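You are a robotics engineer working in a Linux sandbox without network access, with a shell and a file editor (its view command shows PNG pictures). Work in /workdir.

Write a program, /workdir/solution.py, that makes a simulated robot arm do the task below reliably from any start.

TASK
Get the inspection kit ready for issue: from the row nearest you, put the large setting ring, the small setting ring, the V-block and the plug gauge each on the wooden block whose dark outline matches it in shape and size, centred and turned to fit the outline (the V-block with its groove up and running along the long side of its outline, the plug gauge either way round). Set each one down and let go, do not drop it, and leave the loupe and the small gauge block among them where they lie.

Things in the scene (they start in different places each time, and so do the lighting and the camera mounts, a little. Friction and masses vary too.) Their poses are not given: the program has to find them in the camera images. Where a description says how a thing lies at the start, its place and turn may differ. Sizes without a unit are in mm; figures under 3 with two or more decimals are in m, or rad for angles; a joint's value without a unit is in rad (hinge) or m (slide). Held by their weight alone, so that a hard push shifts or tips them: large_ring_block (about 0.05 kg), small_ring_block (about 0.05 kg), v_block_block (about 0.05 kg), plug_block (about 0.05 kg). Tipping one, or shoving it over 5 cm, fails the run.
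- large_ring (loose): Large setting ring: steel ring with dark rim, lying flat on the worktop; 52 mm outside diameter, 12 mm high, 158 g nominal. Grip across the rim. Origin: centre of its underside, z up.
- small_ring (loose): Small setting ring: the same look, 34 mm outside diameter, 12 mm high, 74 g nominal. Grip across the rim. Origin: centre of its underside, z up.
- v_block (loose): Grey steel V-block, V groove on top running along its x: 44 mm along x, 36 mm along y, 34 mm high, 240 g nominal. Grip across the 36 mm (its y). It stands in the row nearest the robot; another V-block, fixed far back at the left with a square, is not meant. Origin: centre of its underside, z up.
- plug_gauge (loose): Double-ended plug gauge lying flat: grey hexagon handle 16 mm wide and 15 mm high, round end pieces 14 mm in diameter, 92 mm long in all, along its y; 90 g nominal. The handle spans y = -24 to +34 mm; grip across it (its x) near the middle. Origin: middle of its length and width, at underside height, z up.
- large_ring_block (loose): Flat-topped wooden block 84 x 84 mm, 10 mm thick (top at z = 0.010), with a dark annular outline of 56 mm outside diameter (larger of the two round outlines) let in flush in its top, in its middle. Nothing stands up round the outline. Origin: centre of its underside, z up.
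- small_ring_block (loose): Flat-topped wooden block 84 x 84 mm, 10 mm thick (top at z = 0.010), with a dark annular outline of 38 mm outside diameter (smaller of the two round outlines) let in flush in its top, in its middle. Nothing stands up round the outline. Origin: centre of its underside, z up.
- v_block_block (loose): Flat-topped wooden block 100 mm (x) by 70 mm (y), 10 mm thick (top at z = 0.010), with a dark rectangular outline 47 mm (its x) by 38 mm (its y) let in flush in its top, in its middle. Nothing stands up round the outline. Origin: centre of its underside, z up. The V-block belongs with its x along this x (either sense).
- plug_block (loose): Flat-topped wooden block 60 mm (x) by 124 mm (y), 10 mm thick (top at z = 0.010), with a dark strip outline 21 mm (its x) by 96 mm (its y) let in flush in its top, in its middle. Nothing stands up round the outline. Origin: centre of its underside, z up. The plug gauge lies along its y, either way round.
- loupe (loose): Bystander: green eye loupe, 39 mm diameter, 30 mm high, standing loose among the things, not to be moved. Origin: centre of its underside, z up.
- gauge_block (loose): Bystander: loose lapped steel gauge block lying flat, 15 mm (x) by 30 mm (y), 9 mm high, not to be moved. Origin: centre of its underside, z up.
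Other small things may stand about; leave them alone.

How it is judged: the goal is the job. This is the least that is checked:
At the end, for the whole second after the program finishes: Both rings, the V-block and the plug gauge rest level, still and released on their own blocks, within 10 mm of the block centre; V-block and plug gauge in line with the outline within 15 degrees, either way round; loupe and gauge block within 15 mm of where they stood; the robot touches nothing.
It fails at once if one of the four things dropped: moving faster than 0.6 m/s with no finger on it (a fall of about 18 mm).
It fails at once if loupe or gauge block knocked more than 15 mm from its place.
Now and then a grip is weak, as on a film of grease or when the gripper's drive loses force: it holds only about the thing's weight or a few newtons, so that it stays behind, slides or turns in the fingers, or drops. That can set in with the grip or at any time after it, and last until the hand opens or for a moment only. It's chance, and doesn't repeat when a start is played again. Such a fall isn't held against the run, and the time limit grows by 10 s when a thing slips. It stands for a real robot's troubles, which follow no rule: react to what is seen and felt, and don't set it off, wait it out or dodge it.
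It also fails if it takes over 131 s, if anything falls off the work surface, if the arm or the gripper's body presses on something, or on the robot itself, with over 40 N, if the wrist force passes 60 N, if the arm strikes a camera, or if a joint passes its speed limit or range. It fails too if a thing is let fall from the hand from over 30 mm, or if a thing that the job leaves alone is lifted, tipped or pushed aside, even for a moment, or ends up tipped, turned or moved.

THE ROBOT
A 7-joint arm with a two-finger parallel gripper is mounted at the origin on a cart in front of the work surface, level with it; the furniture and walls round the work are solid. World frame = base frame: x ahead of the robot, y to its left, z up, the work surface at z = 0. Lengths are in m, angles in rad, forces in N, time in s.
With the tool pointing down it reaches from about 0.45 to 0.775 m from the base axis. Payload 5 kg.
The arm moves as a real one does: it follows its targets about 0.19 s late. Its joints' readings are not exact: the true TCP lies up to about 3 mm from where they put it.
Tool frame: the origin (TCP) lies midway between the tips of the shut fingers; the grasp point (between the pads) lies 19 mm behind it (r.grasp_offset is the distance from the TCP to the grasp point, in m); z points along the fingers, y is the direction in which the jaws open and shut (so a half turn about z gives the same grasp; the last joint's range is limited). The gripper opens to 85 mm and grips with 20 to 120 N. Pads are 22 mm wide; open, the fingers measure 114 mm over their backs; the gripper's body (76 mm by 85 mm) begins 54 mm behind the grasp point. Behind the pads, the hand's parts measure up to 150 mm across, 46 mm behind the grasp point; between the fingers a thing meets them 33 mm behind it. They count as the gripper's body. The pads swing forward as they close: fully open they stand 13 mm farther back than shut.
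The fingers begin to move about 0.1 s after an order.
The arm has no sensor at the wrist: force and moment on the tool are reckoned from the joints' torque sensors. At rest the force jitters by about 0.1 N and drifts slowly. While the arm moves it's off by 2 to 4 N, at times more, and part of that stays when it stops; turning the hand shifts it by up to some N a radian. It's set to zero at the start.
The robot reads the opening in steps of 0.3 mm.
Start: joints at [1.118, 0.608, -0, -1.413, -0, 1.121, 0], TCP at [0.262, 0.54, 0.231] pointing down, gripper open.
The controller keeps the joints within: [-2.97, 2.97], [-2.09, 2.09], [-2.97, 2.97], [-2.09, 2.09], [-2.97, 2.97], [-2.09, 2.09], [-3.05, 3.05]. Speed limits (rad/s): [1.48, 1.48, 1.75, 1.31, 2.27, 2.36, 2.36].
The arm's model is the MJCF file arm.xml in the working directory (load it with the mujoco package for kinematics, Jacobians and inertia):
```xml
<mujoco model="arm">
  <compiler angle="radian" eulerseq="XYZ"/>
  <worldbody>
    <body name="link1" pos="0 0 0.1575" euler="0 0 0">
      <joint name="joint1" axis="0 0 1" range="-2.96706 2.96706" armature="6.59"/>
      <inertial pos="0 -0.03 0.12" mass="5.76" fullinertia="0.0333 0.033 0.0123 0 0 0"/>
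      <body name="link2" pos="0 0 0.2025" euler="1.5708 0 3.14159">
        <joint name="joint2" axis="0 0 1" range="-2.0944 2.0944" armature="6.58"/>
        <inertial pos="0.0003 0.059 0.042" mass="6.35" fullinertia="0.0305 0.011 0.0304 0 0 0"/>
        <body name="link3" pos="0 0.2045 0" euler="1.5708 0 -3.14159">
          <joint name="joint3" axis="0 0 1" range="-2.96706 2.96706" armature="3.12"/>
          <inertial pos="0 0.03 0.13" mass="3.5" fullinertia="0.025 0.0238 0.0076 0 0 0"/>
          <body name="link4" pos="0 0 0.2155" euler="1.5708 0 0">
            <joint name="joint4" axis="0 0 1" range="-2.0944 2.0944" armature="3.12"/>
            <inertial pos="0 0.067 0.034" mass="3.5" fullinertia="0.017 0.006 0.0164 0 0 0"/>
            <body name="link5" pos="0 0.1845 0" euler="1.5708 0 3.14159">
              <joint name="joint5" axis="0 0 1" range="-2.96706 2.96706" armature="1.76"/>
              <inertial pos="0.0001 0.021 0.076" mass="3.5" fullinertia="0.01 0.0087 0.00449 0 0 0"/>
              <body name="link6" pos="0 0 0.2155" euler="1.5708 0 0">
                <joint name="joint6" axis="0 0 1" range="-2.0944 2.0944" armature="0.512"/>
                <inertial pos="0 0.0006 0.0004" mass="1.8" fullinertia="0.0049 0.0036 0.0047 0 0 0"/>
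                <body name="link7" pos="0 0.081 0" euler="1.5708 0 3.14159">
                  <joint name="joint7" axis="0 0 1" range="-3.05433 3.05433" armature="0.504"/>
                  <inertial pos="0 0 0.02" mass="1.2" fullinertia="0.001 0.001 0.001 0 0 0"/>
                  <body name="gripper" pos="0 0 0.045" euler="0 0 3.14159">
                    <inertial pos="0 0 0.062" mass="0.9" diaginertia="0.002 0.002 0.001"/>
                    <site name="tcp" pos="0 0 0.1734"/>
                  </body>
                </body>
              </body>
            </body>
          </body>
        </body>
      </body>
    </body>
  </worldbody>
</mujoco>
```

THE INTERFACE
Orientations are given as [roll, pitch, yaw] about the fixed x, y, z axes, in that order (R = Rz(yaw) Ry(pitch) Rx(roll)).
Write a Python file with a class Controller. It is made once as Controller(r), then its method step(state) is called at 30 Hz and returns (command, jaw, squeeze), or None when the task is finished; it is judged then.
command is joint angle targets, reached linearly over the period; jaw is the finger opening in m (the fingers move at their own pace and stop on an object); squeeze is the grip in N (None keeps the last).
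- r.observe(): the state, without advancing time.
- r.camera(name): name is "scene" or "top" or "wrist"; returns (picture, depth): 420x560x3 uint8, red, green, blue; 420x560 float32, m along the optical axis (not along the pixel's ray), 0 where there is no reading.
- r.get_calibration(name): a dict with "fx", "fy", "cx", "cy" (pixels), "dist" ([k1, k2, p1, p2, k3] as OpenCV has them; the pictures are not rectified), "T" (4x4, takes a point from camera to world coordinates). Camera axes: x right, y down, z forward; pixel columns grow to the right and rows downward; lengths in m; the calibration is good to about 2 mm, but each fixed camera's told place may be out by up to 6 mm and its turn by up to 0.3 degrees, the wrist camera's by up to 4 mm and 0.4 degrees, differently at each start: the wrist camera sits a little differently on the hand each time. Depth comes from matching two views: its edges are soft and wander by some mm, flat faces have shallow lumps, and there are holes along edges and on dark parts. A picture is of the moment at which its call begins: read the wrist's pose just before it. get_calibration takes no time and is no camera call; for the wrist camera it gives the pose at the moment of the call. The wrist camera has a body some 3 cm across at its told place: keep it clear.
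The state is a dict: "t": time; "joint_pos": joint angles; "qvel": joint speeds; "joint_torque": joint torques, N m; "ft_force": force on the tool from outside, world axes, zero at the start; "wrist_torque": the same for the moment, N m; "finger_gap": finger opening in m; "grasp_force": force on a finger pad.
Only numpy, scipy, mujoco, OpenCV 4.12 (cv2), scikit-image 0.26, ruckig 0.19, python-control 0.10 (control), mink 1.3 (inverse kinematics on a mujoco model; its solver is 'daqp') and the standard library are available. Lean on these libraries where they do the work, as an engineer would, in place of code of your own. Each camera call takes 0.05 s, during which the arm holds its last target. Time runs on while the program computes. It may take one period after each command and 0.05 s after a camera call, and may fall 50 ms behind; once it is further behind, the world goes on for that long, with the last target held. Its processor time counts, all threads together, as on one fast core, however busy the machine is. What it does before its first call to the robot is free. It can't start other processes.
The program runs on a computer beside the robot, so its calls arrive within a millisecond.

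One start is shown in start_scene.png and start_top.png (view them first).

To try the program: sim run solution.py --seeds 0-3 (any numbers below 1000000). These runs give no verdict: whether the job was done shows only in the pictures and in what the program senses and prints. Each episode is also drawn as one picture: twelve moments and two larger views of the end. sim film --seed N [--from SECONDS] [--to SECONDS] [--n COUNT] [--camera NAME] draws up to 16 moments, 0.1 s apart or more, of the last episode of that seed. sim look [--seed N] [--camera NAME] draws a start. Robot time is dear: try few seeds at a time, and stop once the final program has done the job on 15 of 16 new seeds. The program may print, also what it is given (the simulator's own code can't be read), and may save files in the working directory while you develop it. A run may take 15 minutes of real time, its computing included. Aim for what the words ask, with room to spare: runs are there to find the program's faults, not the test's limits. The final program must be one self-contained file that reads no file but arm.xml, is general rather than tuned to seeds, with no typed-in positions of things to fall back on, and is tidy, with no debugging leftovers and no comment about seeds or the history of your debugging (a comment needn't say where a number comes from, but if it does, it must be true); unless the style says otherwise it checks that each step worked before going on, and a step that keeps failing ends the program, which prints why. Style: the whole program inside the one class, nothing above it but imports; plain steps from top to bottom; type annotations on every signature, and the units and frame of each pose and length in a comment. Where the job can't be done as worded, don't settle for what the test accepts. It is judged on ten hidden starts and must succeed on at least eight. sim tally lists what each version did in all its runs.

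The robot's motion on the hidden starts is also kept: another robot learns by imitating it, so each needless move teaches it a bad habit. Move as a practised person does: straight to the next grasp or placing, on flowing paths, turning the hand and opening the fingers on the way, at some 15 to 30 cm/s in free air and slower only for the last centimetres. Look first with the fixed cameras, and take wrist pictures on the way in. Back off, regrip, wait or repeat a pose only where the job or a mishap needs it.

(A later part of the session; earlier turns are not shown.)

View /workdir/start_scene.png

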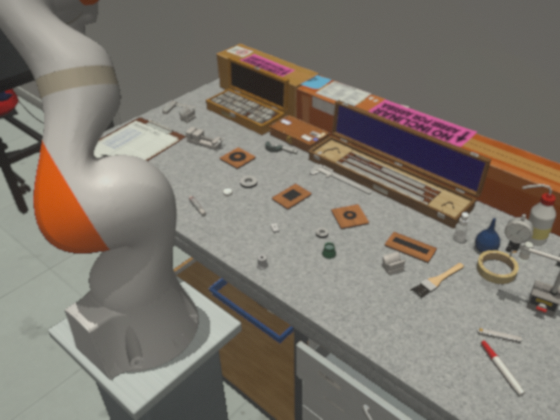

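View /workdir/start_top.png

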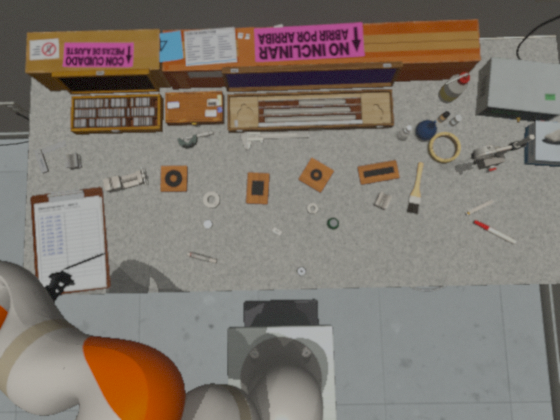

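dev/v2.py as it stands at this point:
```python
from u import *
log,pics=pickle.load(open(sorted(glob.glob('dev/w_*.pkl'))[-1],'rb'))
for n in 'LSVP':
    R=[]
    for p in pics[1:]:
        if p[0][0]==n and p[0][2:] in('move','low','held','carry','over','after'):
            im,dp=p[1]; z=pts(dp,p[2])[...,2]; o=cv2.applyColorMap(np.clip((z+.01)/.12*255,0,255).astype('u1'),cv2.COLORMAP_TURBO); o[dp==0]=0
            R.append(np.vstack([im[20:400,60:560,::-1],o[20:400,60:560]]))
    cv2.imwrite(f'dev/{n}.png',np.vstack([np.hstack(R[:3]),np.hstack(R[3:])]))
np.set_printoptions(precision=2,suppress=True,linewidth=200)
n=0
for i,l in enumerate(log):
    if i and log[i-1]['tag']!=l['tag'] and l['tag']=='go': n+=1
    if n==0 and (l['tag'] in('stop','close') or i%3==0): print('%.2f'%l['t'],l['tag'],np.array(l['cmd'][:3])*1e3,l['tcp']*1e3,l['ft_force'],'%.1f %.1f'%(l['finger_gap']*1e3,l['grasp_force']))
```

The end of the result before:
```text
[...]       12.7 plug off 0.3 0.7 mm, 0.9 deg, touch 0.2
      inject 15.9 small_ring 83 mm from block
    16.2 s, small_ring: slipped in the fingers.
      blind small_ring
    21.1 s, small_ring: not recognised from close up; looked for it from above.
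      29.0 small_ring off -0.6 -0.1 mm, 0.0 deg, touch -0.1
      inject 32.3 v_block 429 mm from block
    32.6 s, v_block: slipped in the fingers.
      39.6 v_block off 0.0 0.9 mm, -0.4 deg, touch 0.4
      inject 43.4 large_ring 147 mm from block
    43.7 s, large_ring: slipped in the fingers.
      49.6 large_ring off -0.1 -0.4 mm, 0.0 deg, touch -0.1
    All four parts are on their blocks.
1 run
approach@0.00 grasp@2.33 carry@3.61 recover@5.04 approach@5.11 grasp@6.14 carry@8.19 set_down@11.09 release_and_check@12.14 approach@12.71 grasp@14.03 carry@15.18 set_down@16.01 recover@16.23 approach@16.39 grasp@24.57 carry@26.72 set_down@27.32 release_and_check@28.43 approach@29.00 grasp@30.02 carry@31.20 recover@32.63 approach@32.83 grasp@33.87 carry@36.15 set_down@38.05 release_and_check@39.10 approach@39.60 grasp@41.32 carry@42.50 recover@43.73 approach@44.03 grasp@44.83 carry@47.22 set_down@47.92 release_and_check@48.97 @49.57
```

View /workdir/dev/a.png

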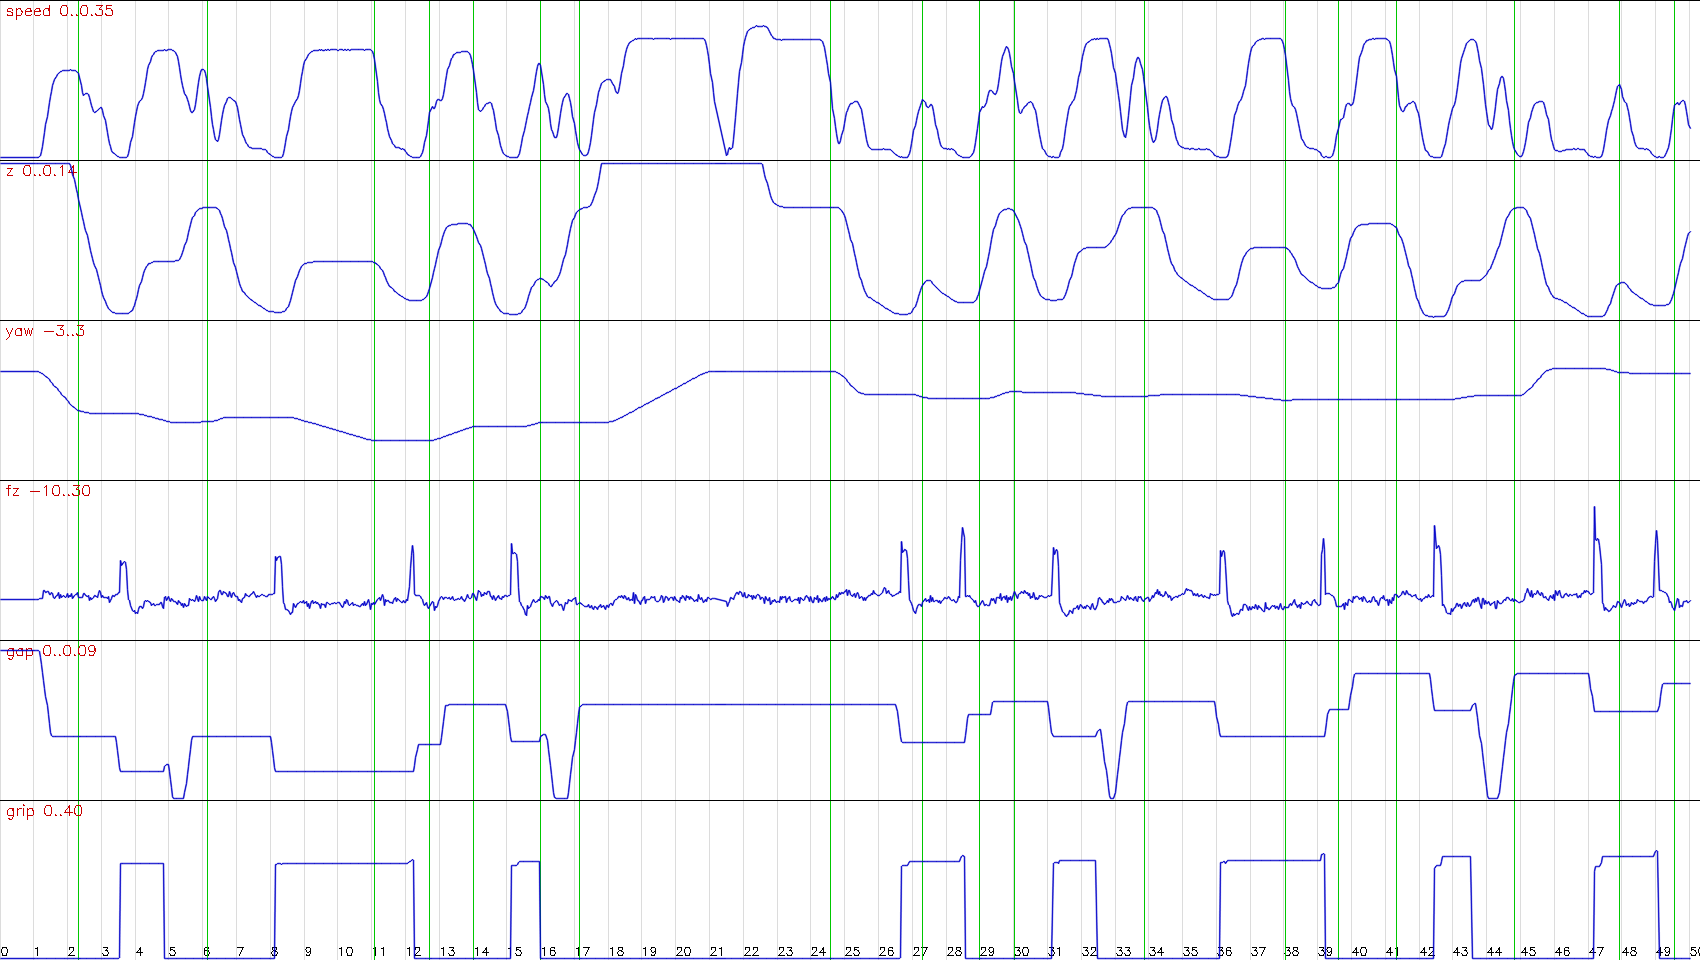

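```bash
cd /workdir; sim run solution.py --seeds 4000-4007 | grep -v -e drawn -e printed
```

```text
seed 4000: ran (26.26 s, 0.81 s of it while the program computed)
  peaks (forces smoothed over 0.04 s; joint_speed as a share of its limit): {'wrist_N': 17.15, 'joint_speed': 0.59}
    All four parts are on their blocks.
seed 4001: ran (26.2 s, 0.82 s of it while the program computed)
  peaks (forces smoothed over 0.04 s; joint_speed as a share of its limit): {'wrist_N': 15.71, 'joint_speed': 0.69}
    All four parts are on their blocks.
seed 4002: ran (27.0 s, 0.82 s of it while the program computed)
  peaks (forces smoothed over 0.04 s; joint_speed as a share of its limit): {'wrist_N': 25.79, 'joint_speed': 0.7}
    All four parts are on their blocks.
seed 4003: ran (25.92 s, 0.81 s of it while the program computed)
  peaks (forces smoothed over 0.04 s; joint_speed as a share of its limit): {'wrist_N': 17.15, 'joint_speed': 0.69}
    All four parts are on their blocks.
seed 4004: ran (24.82 s, 0.74 s of it while the program computed)
  peaks (forces smoothed over 0.04 s; joint_speed as a share of its limit): {'wrist_N': 18.16, 'joint_speed': 0.67}
    All four parts are on their blocks.
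seed 4005: ran (27.36 s, 0.76 s of it while the program computed)
  peaks (forces smoothed over 0.04 s; joint_speed as a share of its limit): {'wrist_N': 19.21, 'joint_speed': 0.67}
    14.5 s, v_block: slipped in the fingers.
    All four parts are on their blocks.
seed 4006: ran (26.53 s, 0.75 s of it while the program computed)
  peaks (forces smoothed over 0.04 s; joint_speed as a share of its limit): {'wrist_N': 19.31, 'joint_speed': 0.63}
    All four parts are on their blocks.
seed 4007: ran (27.12 s, 0.77 s of it while the program computed)
  peaks (forces smoothed over 0.04 s; joint_speed as a share of its limit): {'wrist_N': 14.49, 'joint_speed': 0.65}
    All four parts are on their blocks.
8 run
```

```bash
cd /workdir; sim run solution.py --seeds 4008-4015 | grep -v -e drawn -e printed; sim tally | tail -9; python - <<'E'
import cv2,glob,numpy as np,os
T=[]
for s in range(4000,4016):
    im=cv2.imread(sorted(glob.glob(f'pics/film_*_{s}.png'),key=os.path.getmtime)[-1])
    a=cv2.resize(im[675:,600:][130:340,80:520],None,fx=1.4,fy=1.4,interpolation=cv2.INTER_CUBIC)
    b=cv2.resize(im[675:,:600][60:380,150:470],(a.shape[0],)*2); t=np.hstack([a,b]); cv2.putText(t,str(s),(5,20),0,.7,(0,255,255),2); T.append(t)
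for k,n in enumerate('ab'): cv2.imwrite(f'dev/{n}.png',np.vstack([np.hstack(T[8*k+i:8*k+i+2]) for i in range(0,8,2)]))
E
```

View /workdir/dev/a.png

View /workdir/dev/b.png

```text
seed 4008: ran (30.57 s, 0.77 s of it while the program computed)
  peaks (forces smoothed over 0.04 s; joint_speed as a share of its limit): {'wrist_N': 17.4, 'joint_speed': 0.68}
    10.8 s, large_ring: slipped in the fingers.
    All four parts are on their blocks.
seed 4009: ran (29.83 s, 0.7 s of it while the program computed)
  peaks (forces smoothed over 0.04 s; joint_speed as a share of its limit): {'wrist_N': 15.29, 'joint_speed': 0.72}
    4.2 s, v_block: slipped in the fingers.
    All four parts are on their blocks.
seed 4010: ran (25.52 s, 0.78 s of it while the program computed)
  peaks (forces smoothed over 0.04 s; joint_speed as a share of its limit): {'wrist_N': 16.19, 'joint_speed': 0.63}
    All four parts are on their blocks.
seed 4011: ran (24.77 s, 0.76 s of it while the program computed)
  peaks (forces smoothed over 0.04 s; joint_speed as a share of its limit): {'wrist_N': 16.87, 'joint_speed': 0.62}
    All four parts are on their blocks.
seed 4012: ran (27.45 s, 0.8 s of it while the program computed)
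  peaks (forces smoothed over 0.04 s; joint_speed as a share of its limit): {'wrist_N': 17.35, 'joint_speed': 0.7}
    All four parts are on their blocks.
seed 4013: ran (25.44 s, 0.76 s of it while the program computed)
  peaks (forces smoothed over 0.04 s; joint_speed as a share of its limit): {'wrist_N': 20.0, 'joint_speed': 0.6}
    All four parts are on their blocks.
seed 4014: ran (24.92 s, 0.78 s of it while the program computed)
  peaks (forces smoothed over 0.04 s; joint_speed as a share of its limit): {'wrist_N': 17.19, 'joint_speed': 0.75}
    All four parts are on their blocks.
seed 4015: ran (26.72 s, 0.81 s of it while the program computed)
  peaks (forces smoothed over 0.04 s; joint_speed as a share of its limit): {'wrist_N': 16.92, 'joint_speed': 0.68}
    All four parts are on their blocks.
8 run
version 12, solution.py: 16 runs, on seeds 1000-1015; peak wrist force 26 N, highest fall 19 mm, largest shift of a thing to be left alone 0 mm
version 13, solution.py: 9 runs, on seeds 1015,2000-2007; peak wrist force 27 N, highest fall 0 mm, largest shift of a thing to be left alone 0 mm
version 14, dev/probe.py: 30 runs, on seeds 100-129; peak wrist force 0 N, highest fall 0 mm, largest shift of a thing to be left alone 0 mm
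version 15, dev/dbg3.py: 1 runs, on seeds 2005; peak wrist force 15 N, highest fall 0 mm, largest shift of a thing to be left alone 0 mm
version 16, dev/dbg.py: 1 runs, on seeds 2007; peak wrist force 17 N, highest fall 0 mm, largest shift of a thing to be left alone 0 mm
version 17, solution.py: 8 runs, on seeds 3000-3007; peak wrist force 20 N, highest fall 0 mm, largest shift of a thing to be left alone 0 mm
version 18, solution.py: 1 runs, on seeds 3000; peak wrist force 17 N, highest fall 0 mm, largest shift of a thing to be left alone 0 mm
version 19, dev/dbg2.py: 1 runs, on seeds 32; peak wrist force 15 N, highest fall 24 mm, largest shift of a thing to be left alone 7 mm
version 20, solution.py as it stands: 16 runs, on seeds 4000-4015; peak wrist force 26 N, highest fall 0 mm, largest shift of a thing to be left alone 0 mm
```

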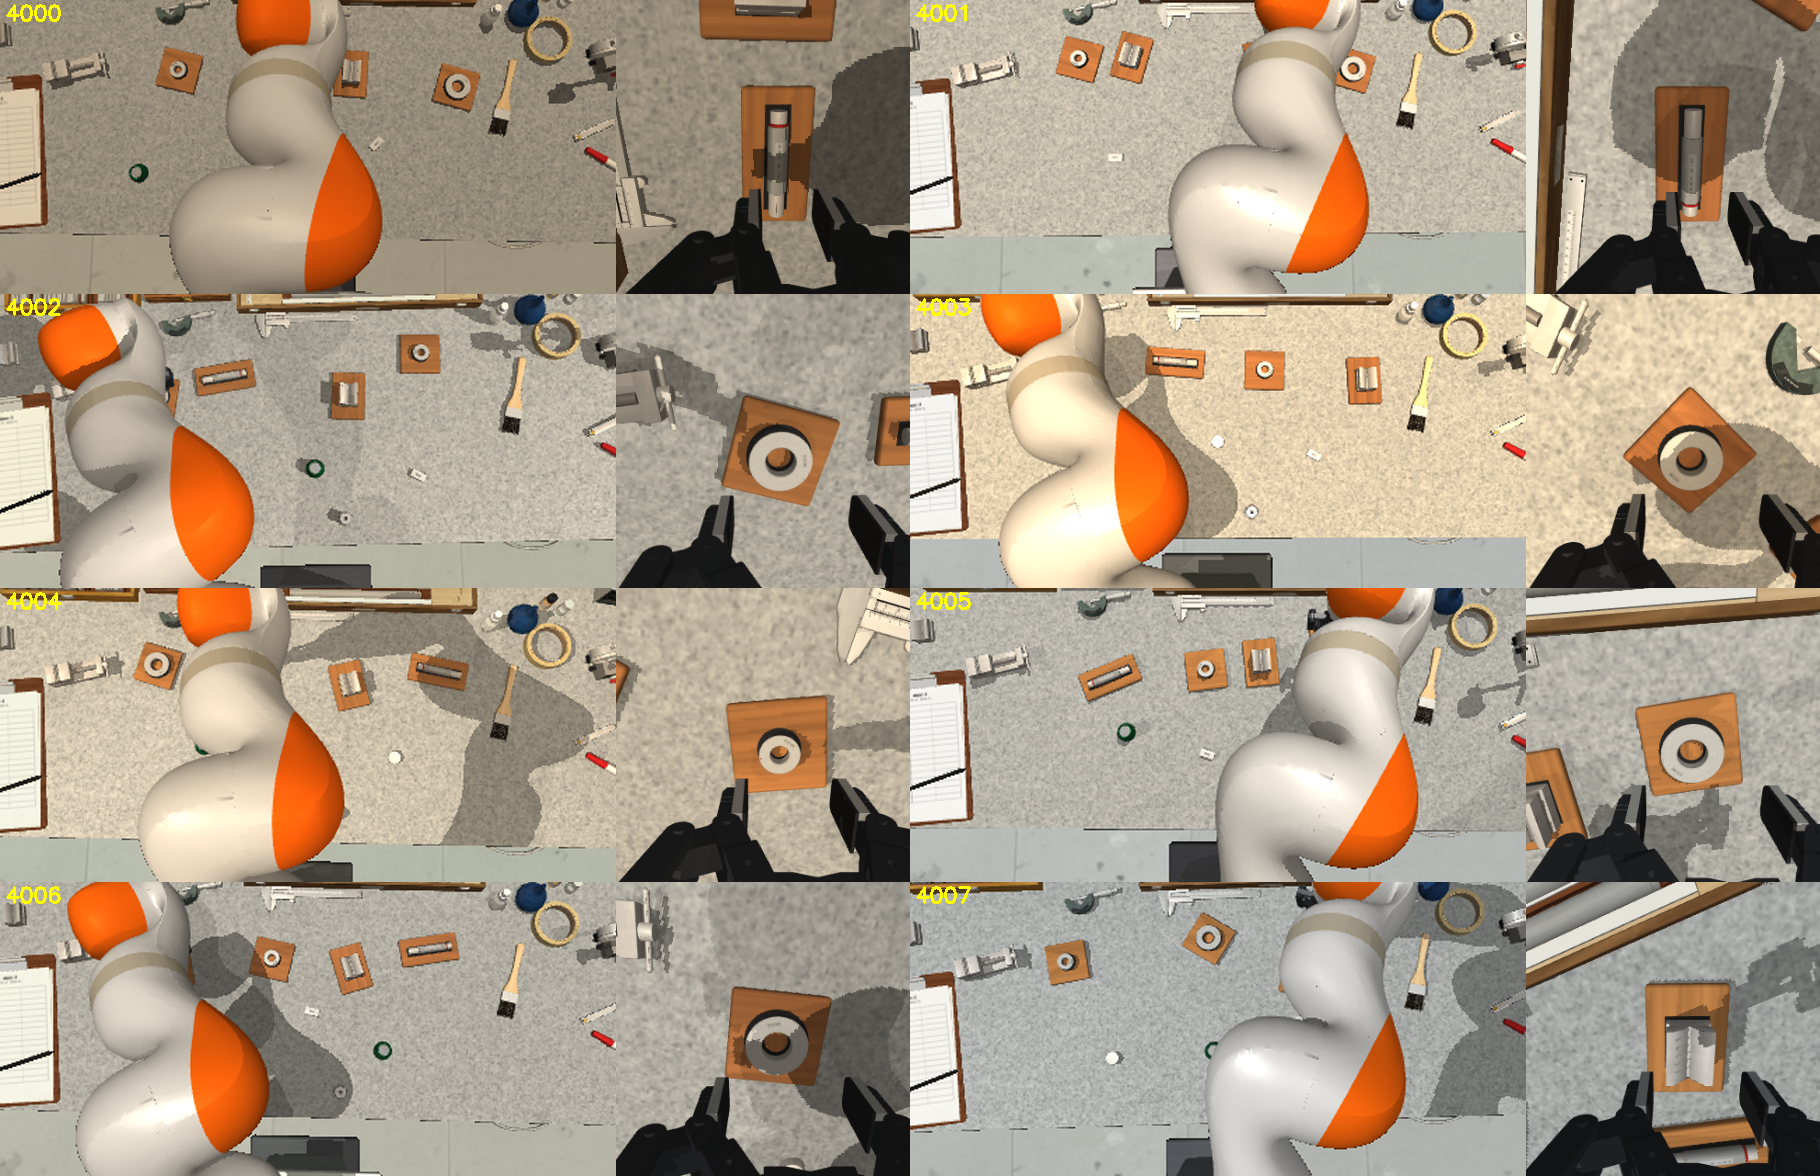

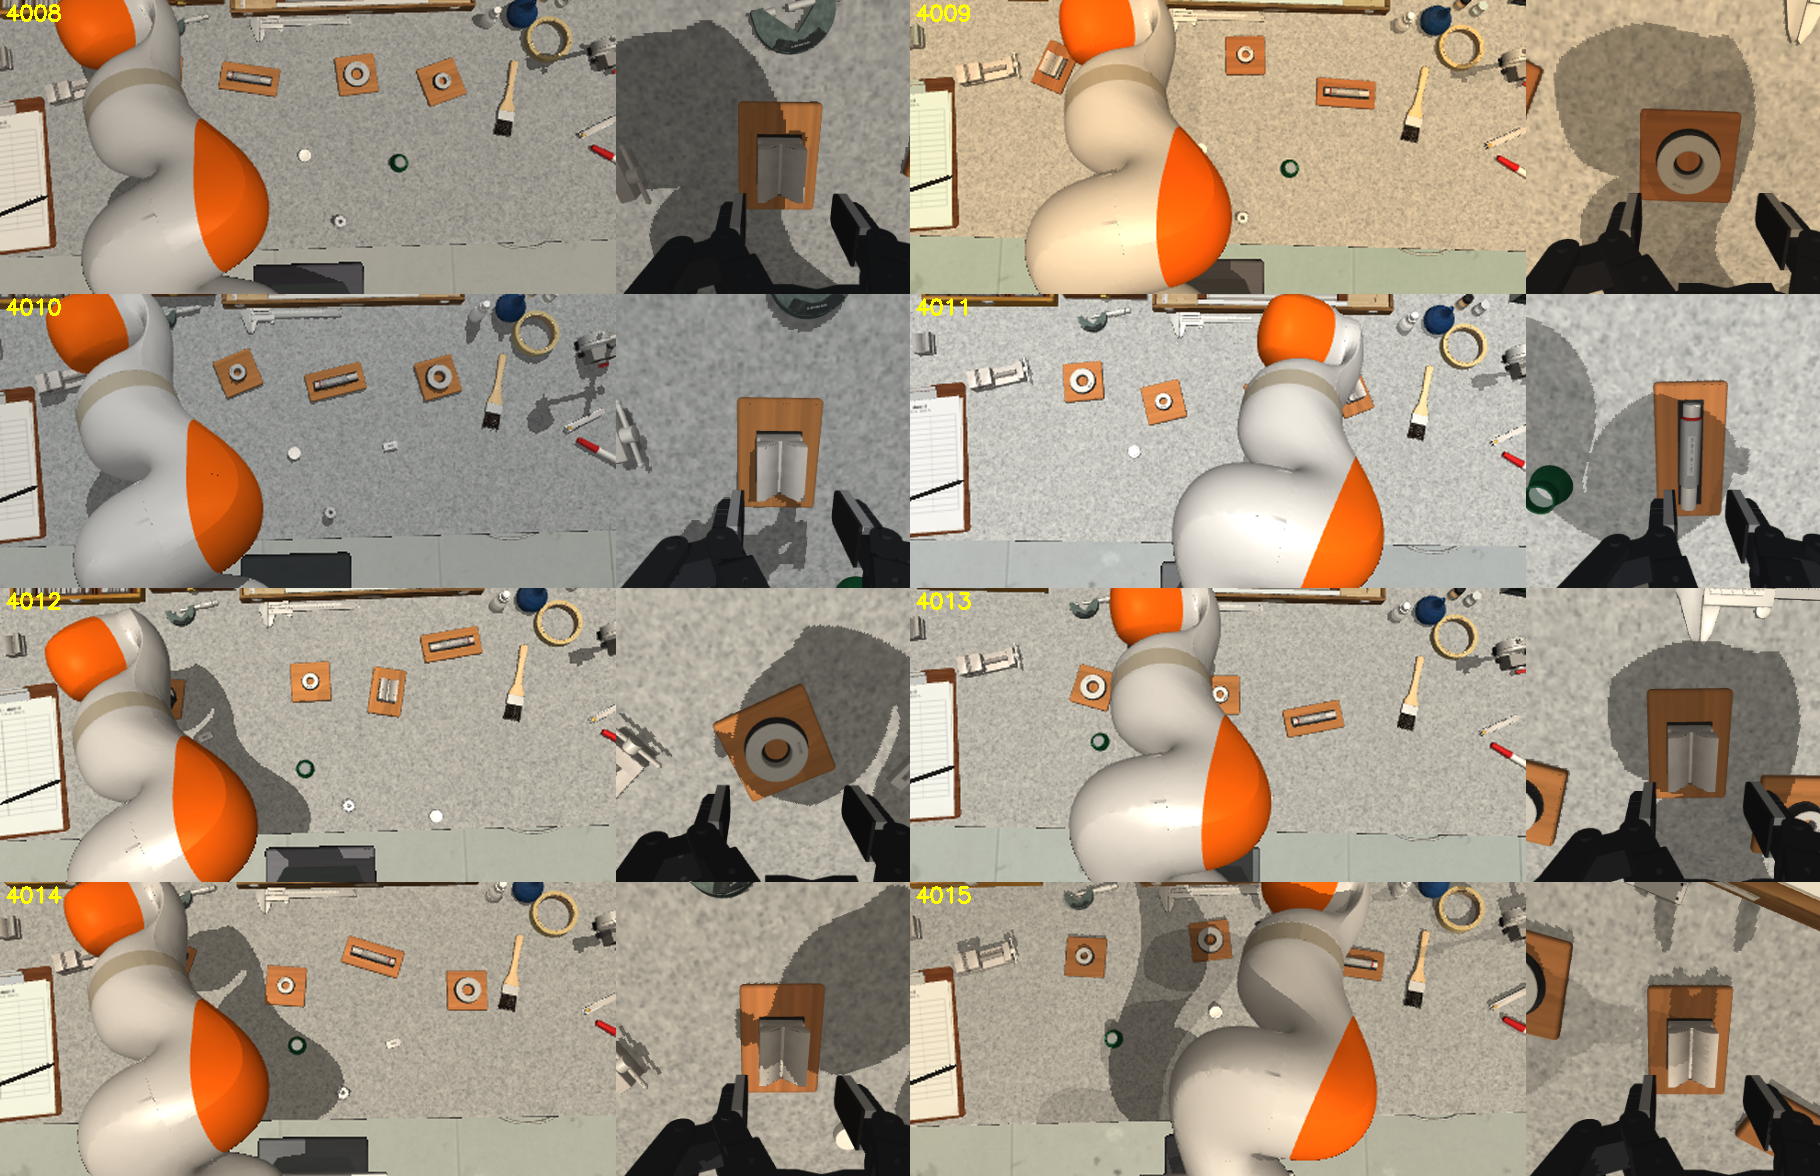

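```bash
cd /workdir; for w in "0 4.6" "4.6 5.6" "5.6 15.8" "15.8 32.2" "32.2 33.4" "33.4 51"; do set -- $w; sim film --seed 32 --from $1 --to $2 --n 4 --camera scene >/dev/null; cp $(ls -t pics/part* | head -1) dev/g_$1.png; done; python - <<'E'
import cv2,numpy as np
T=[]
for t,u in zip("0 4.6 5.6 15.8 32.2 33.4".split(),"4.6 5.6 15.8 32.2 33.4 51".split()):
    im=cv2.imread(f'dev/g_{t}.png'); a,b=[cv2.cvtColor(x,cv2.COLOR_BGR2GRAY) for x in(im[:450,:600],im[450:,600:])]
    o=cv2.resize(np.dstack([b,b,a])[140:340,170:470],None,fx=3,fy=3,interpolation=2); cv2.putText(o,f'{t}-{u}s',(5,30),0,1,(0,255,255),2); T.append(o)
cv2.imwrite('dev/a.png',np.vstack([np.hstack(T[i:i+2]) for i in (0,2,4)]))
E
```

View /workdir/dev/a.png

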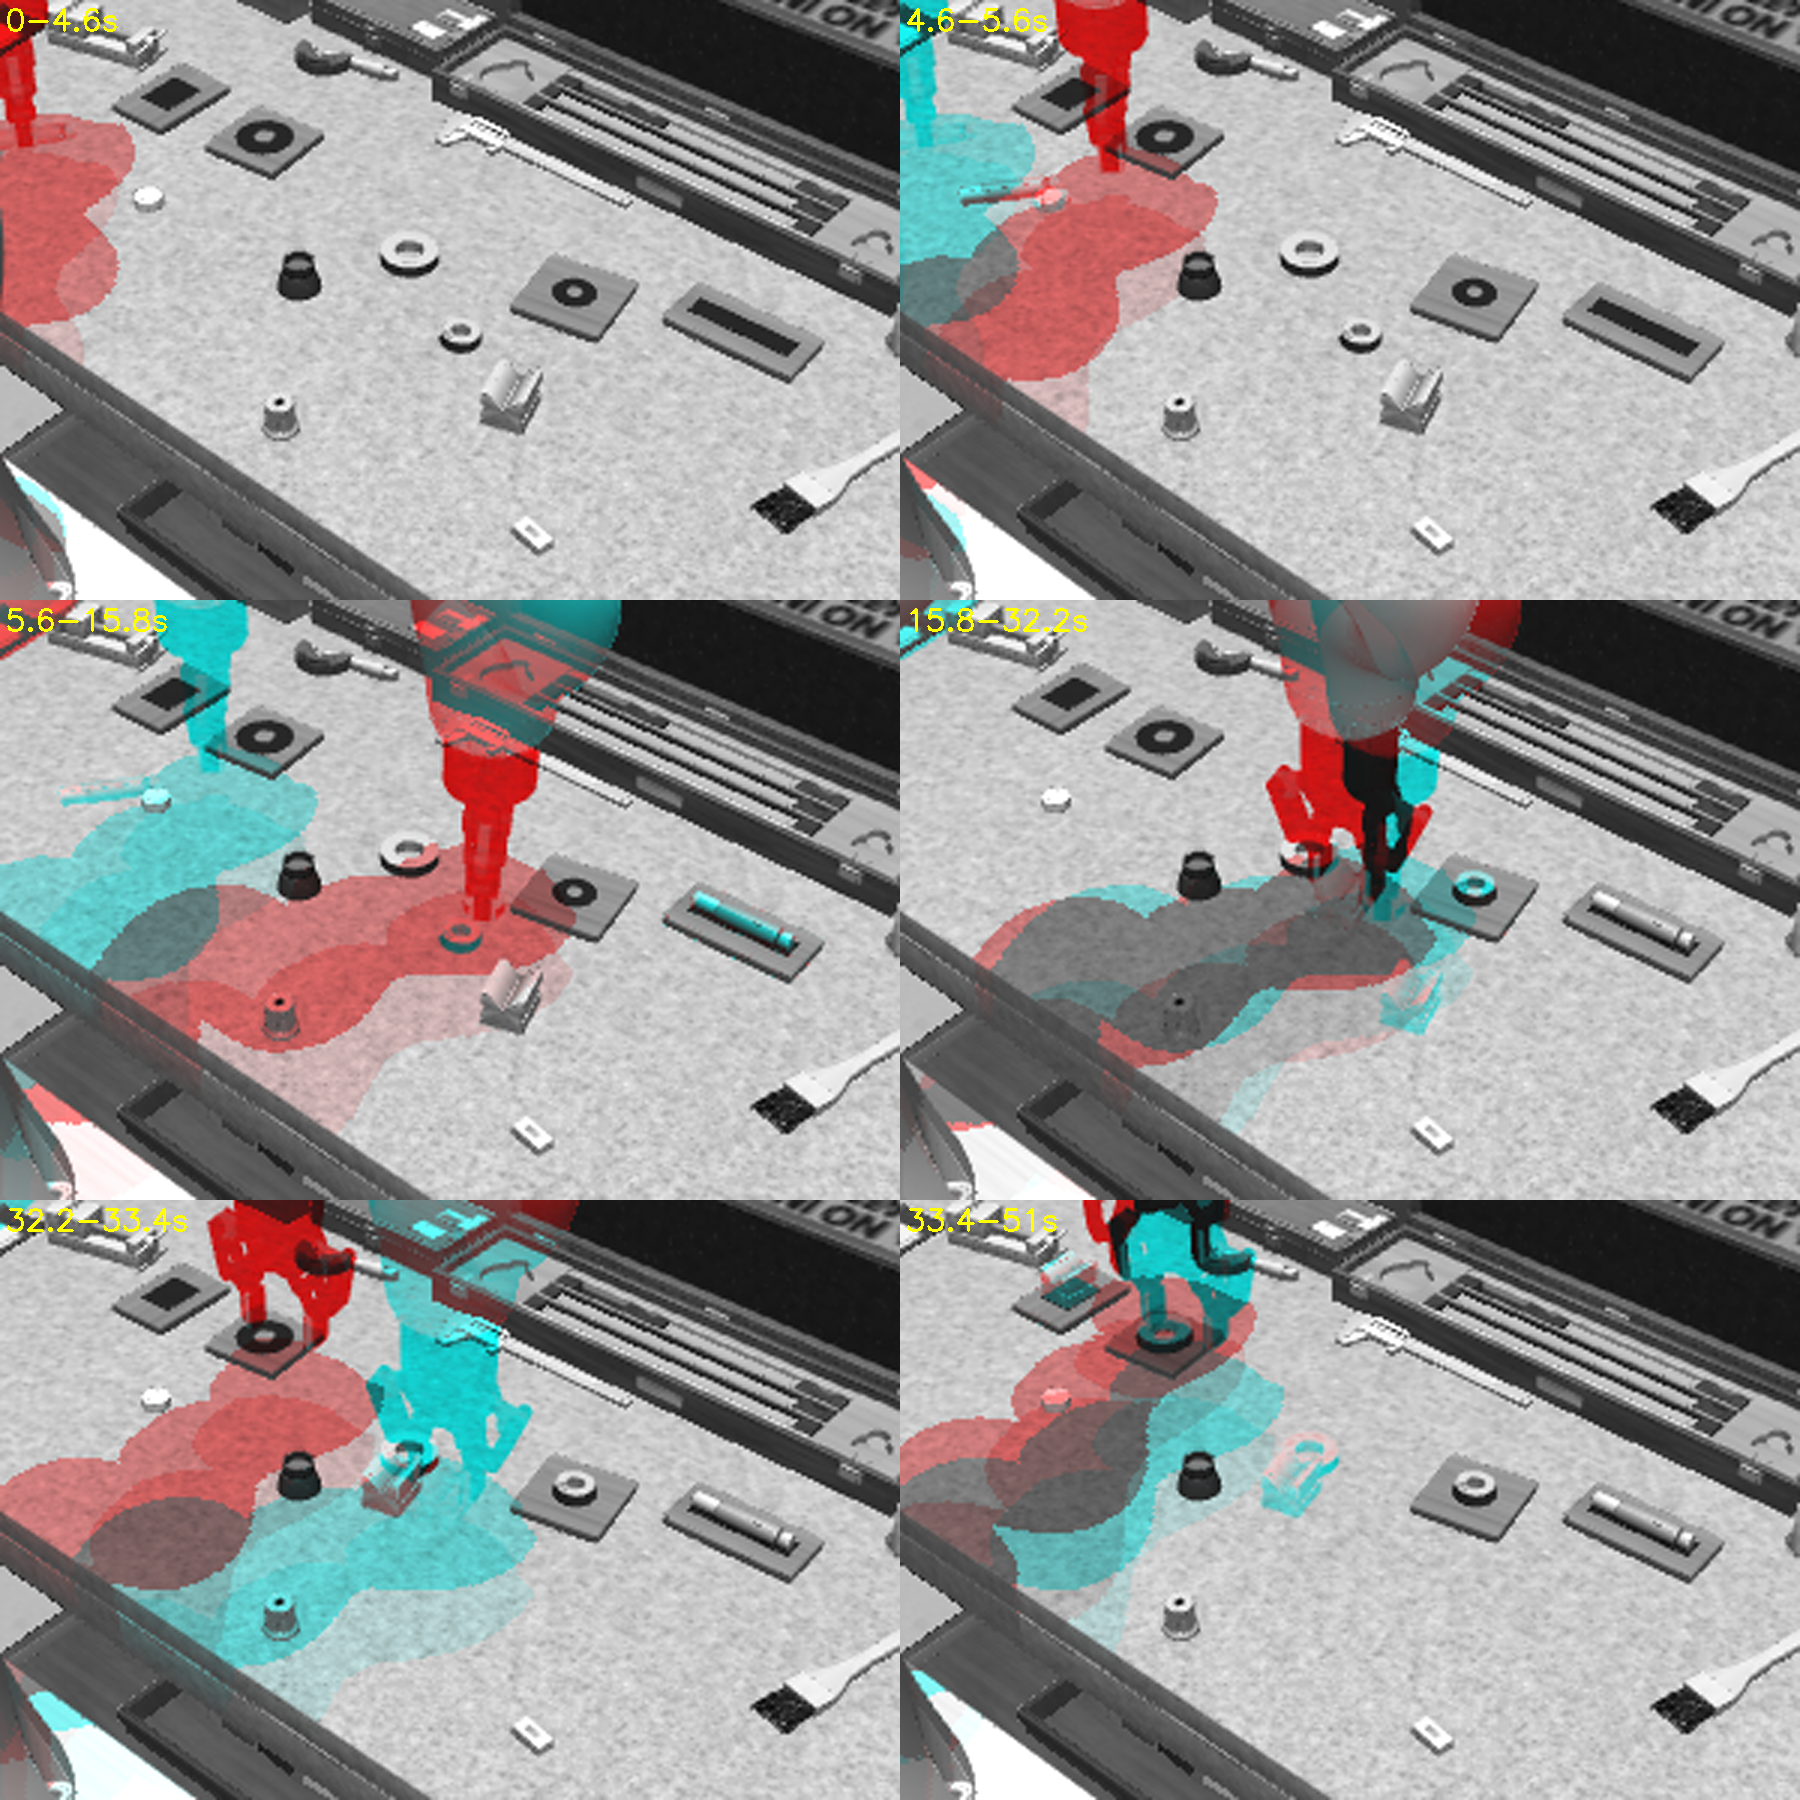

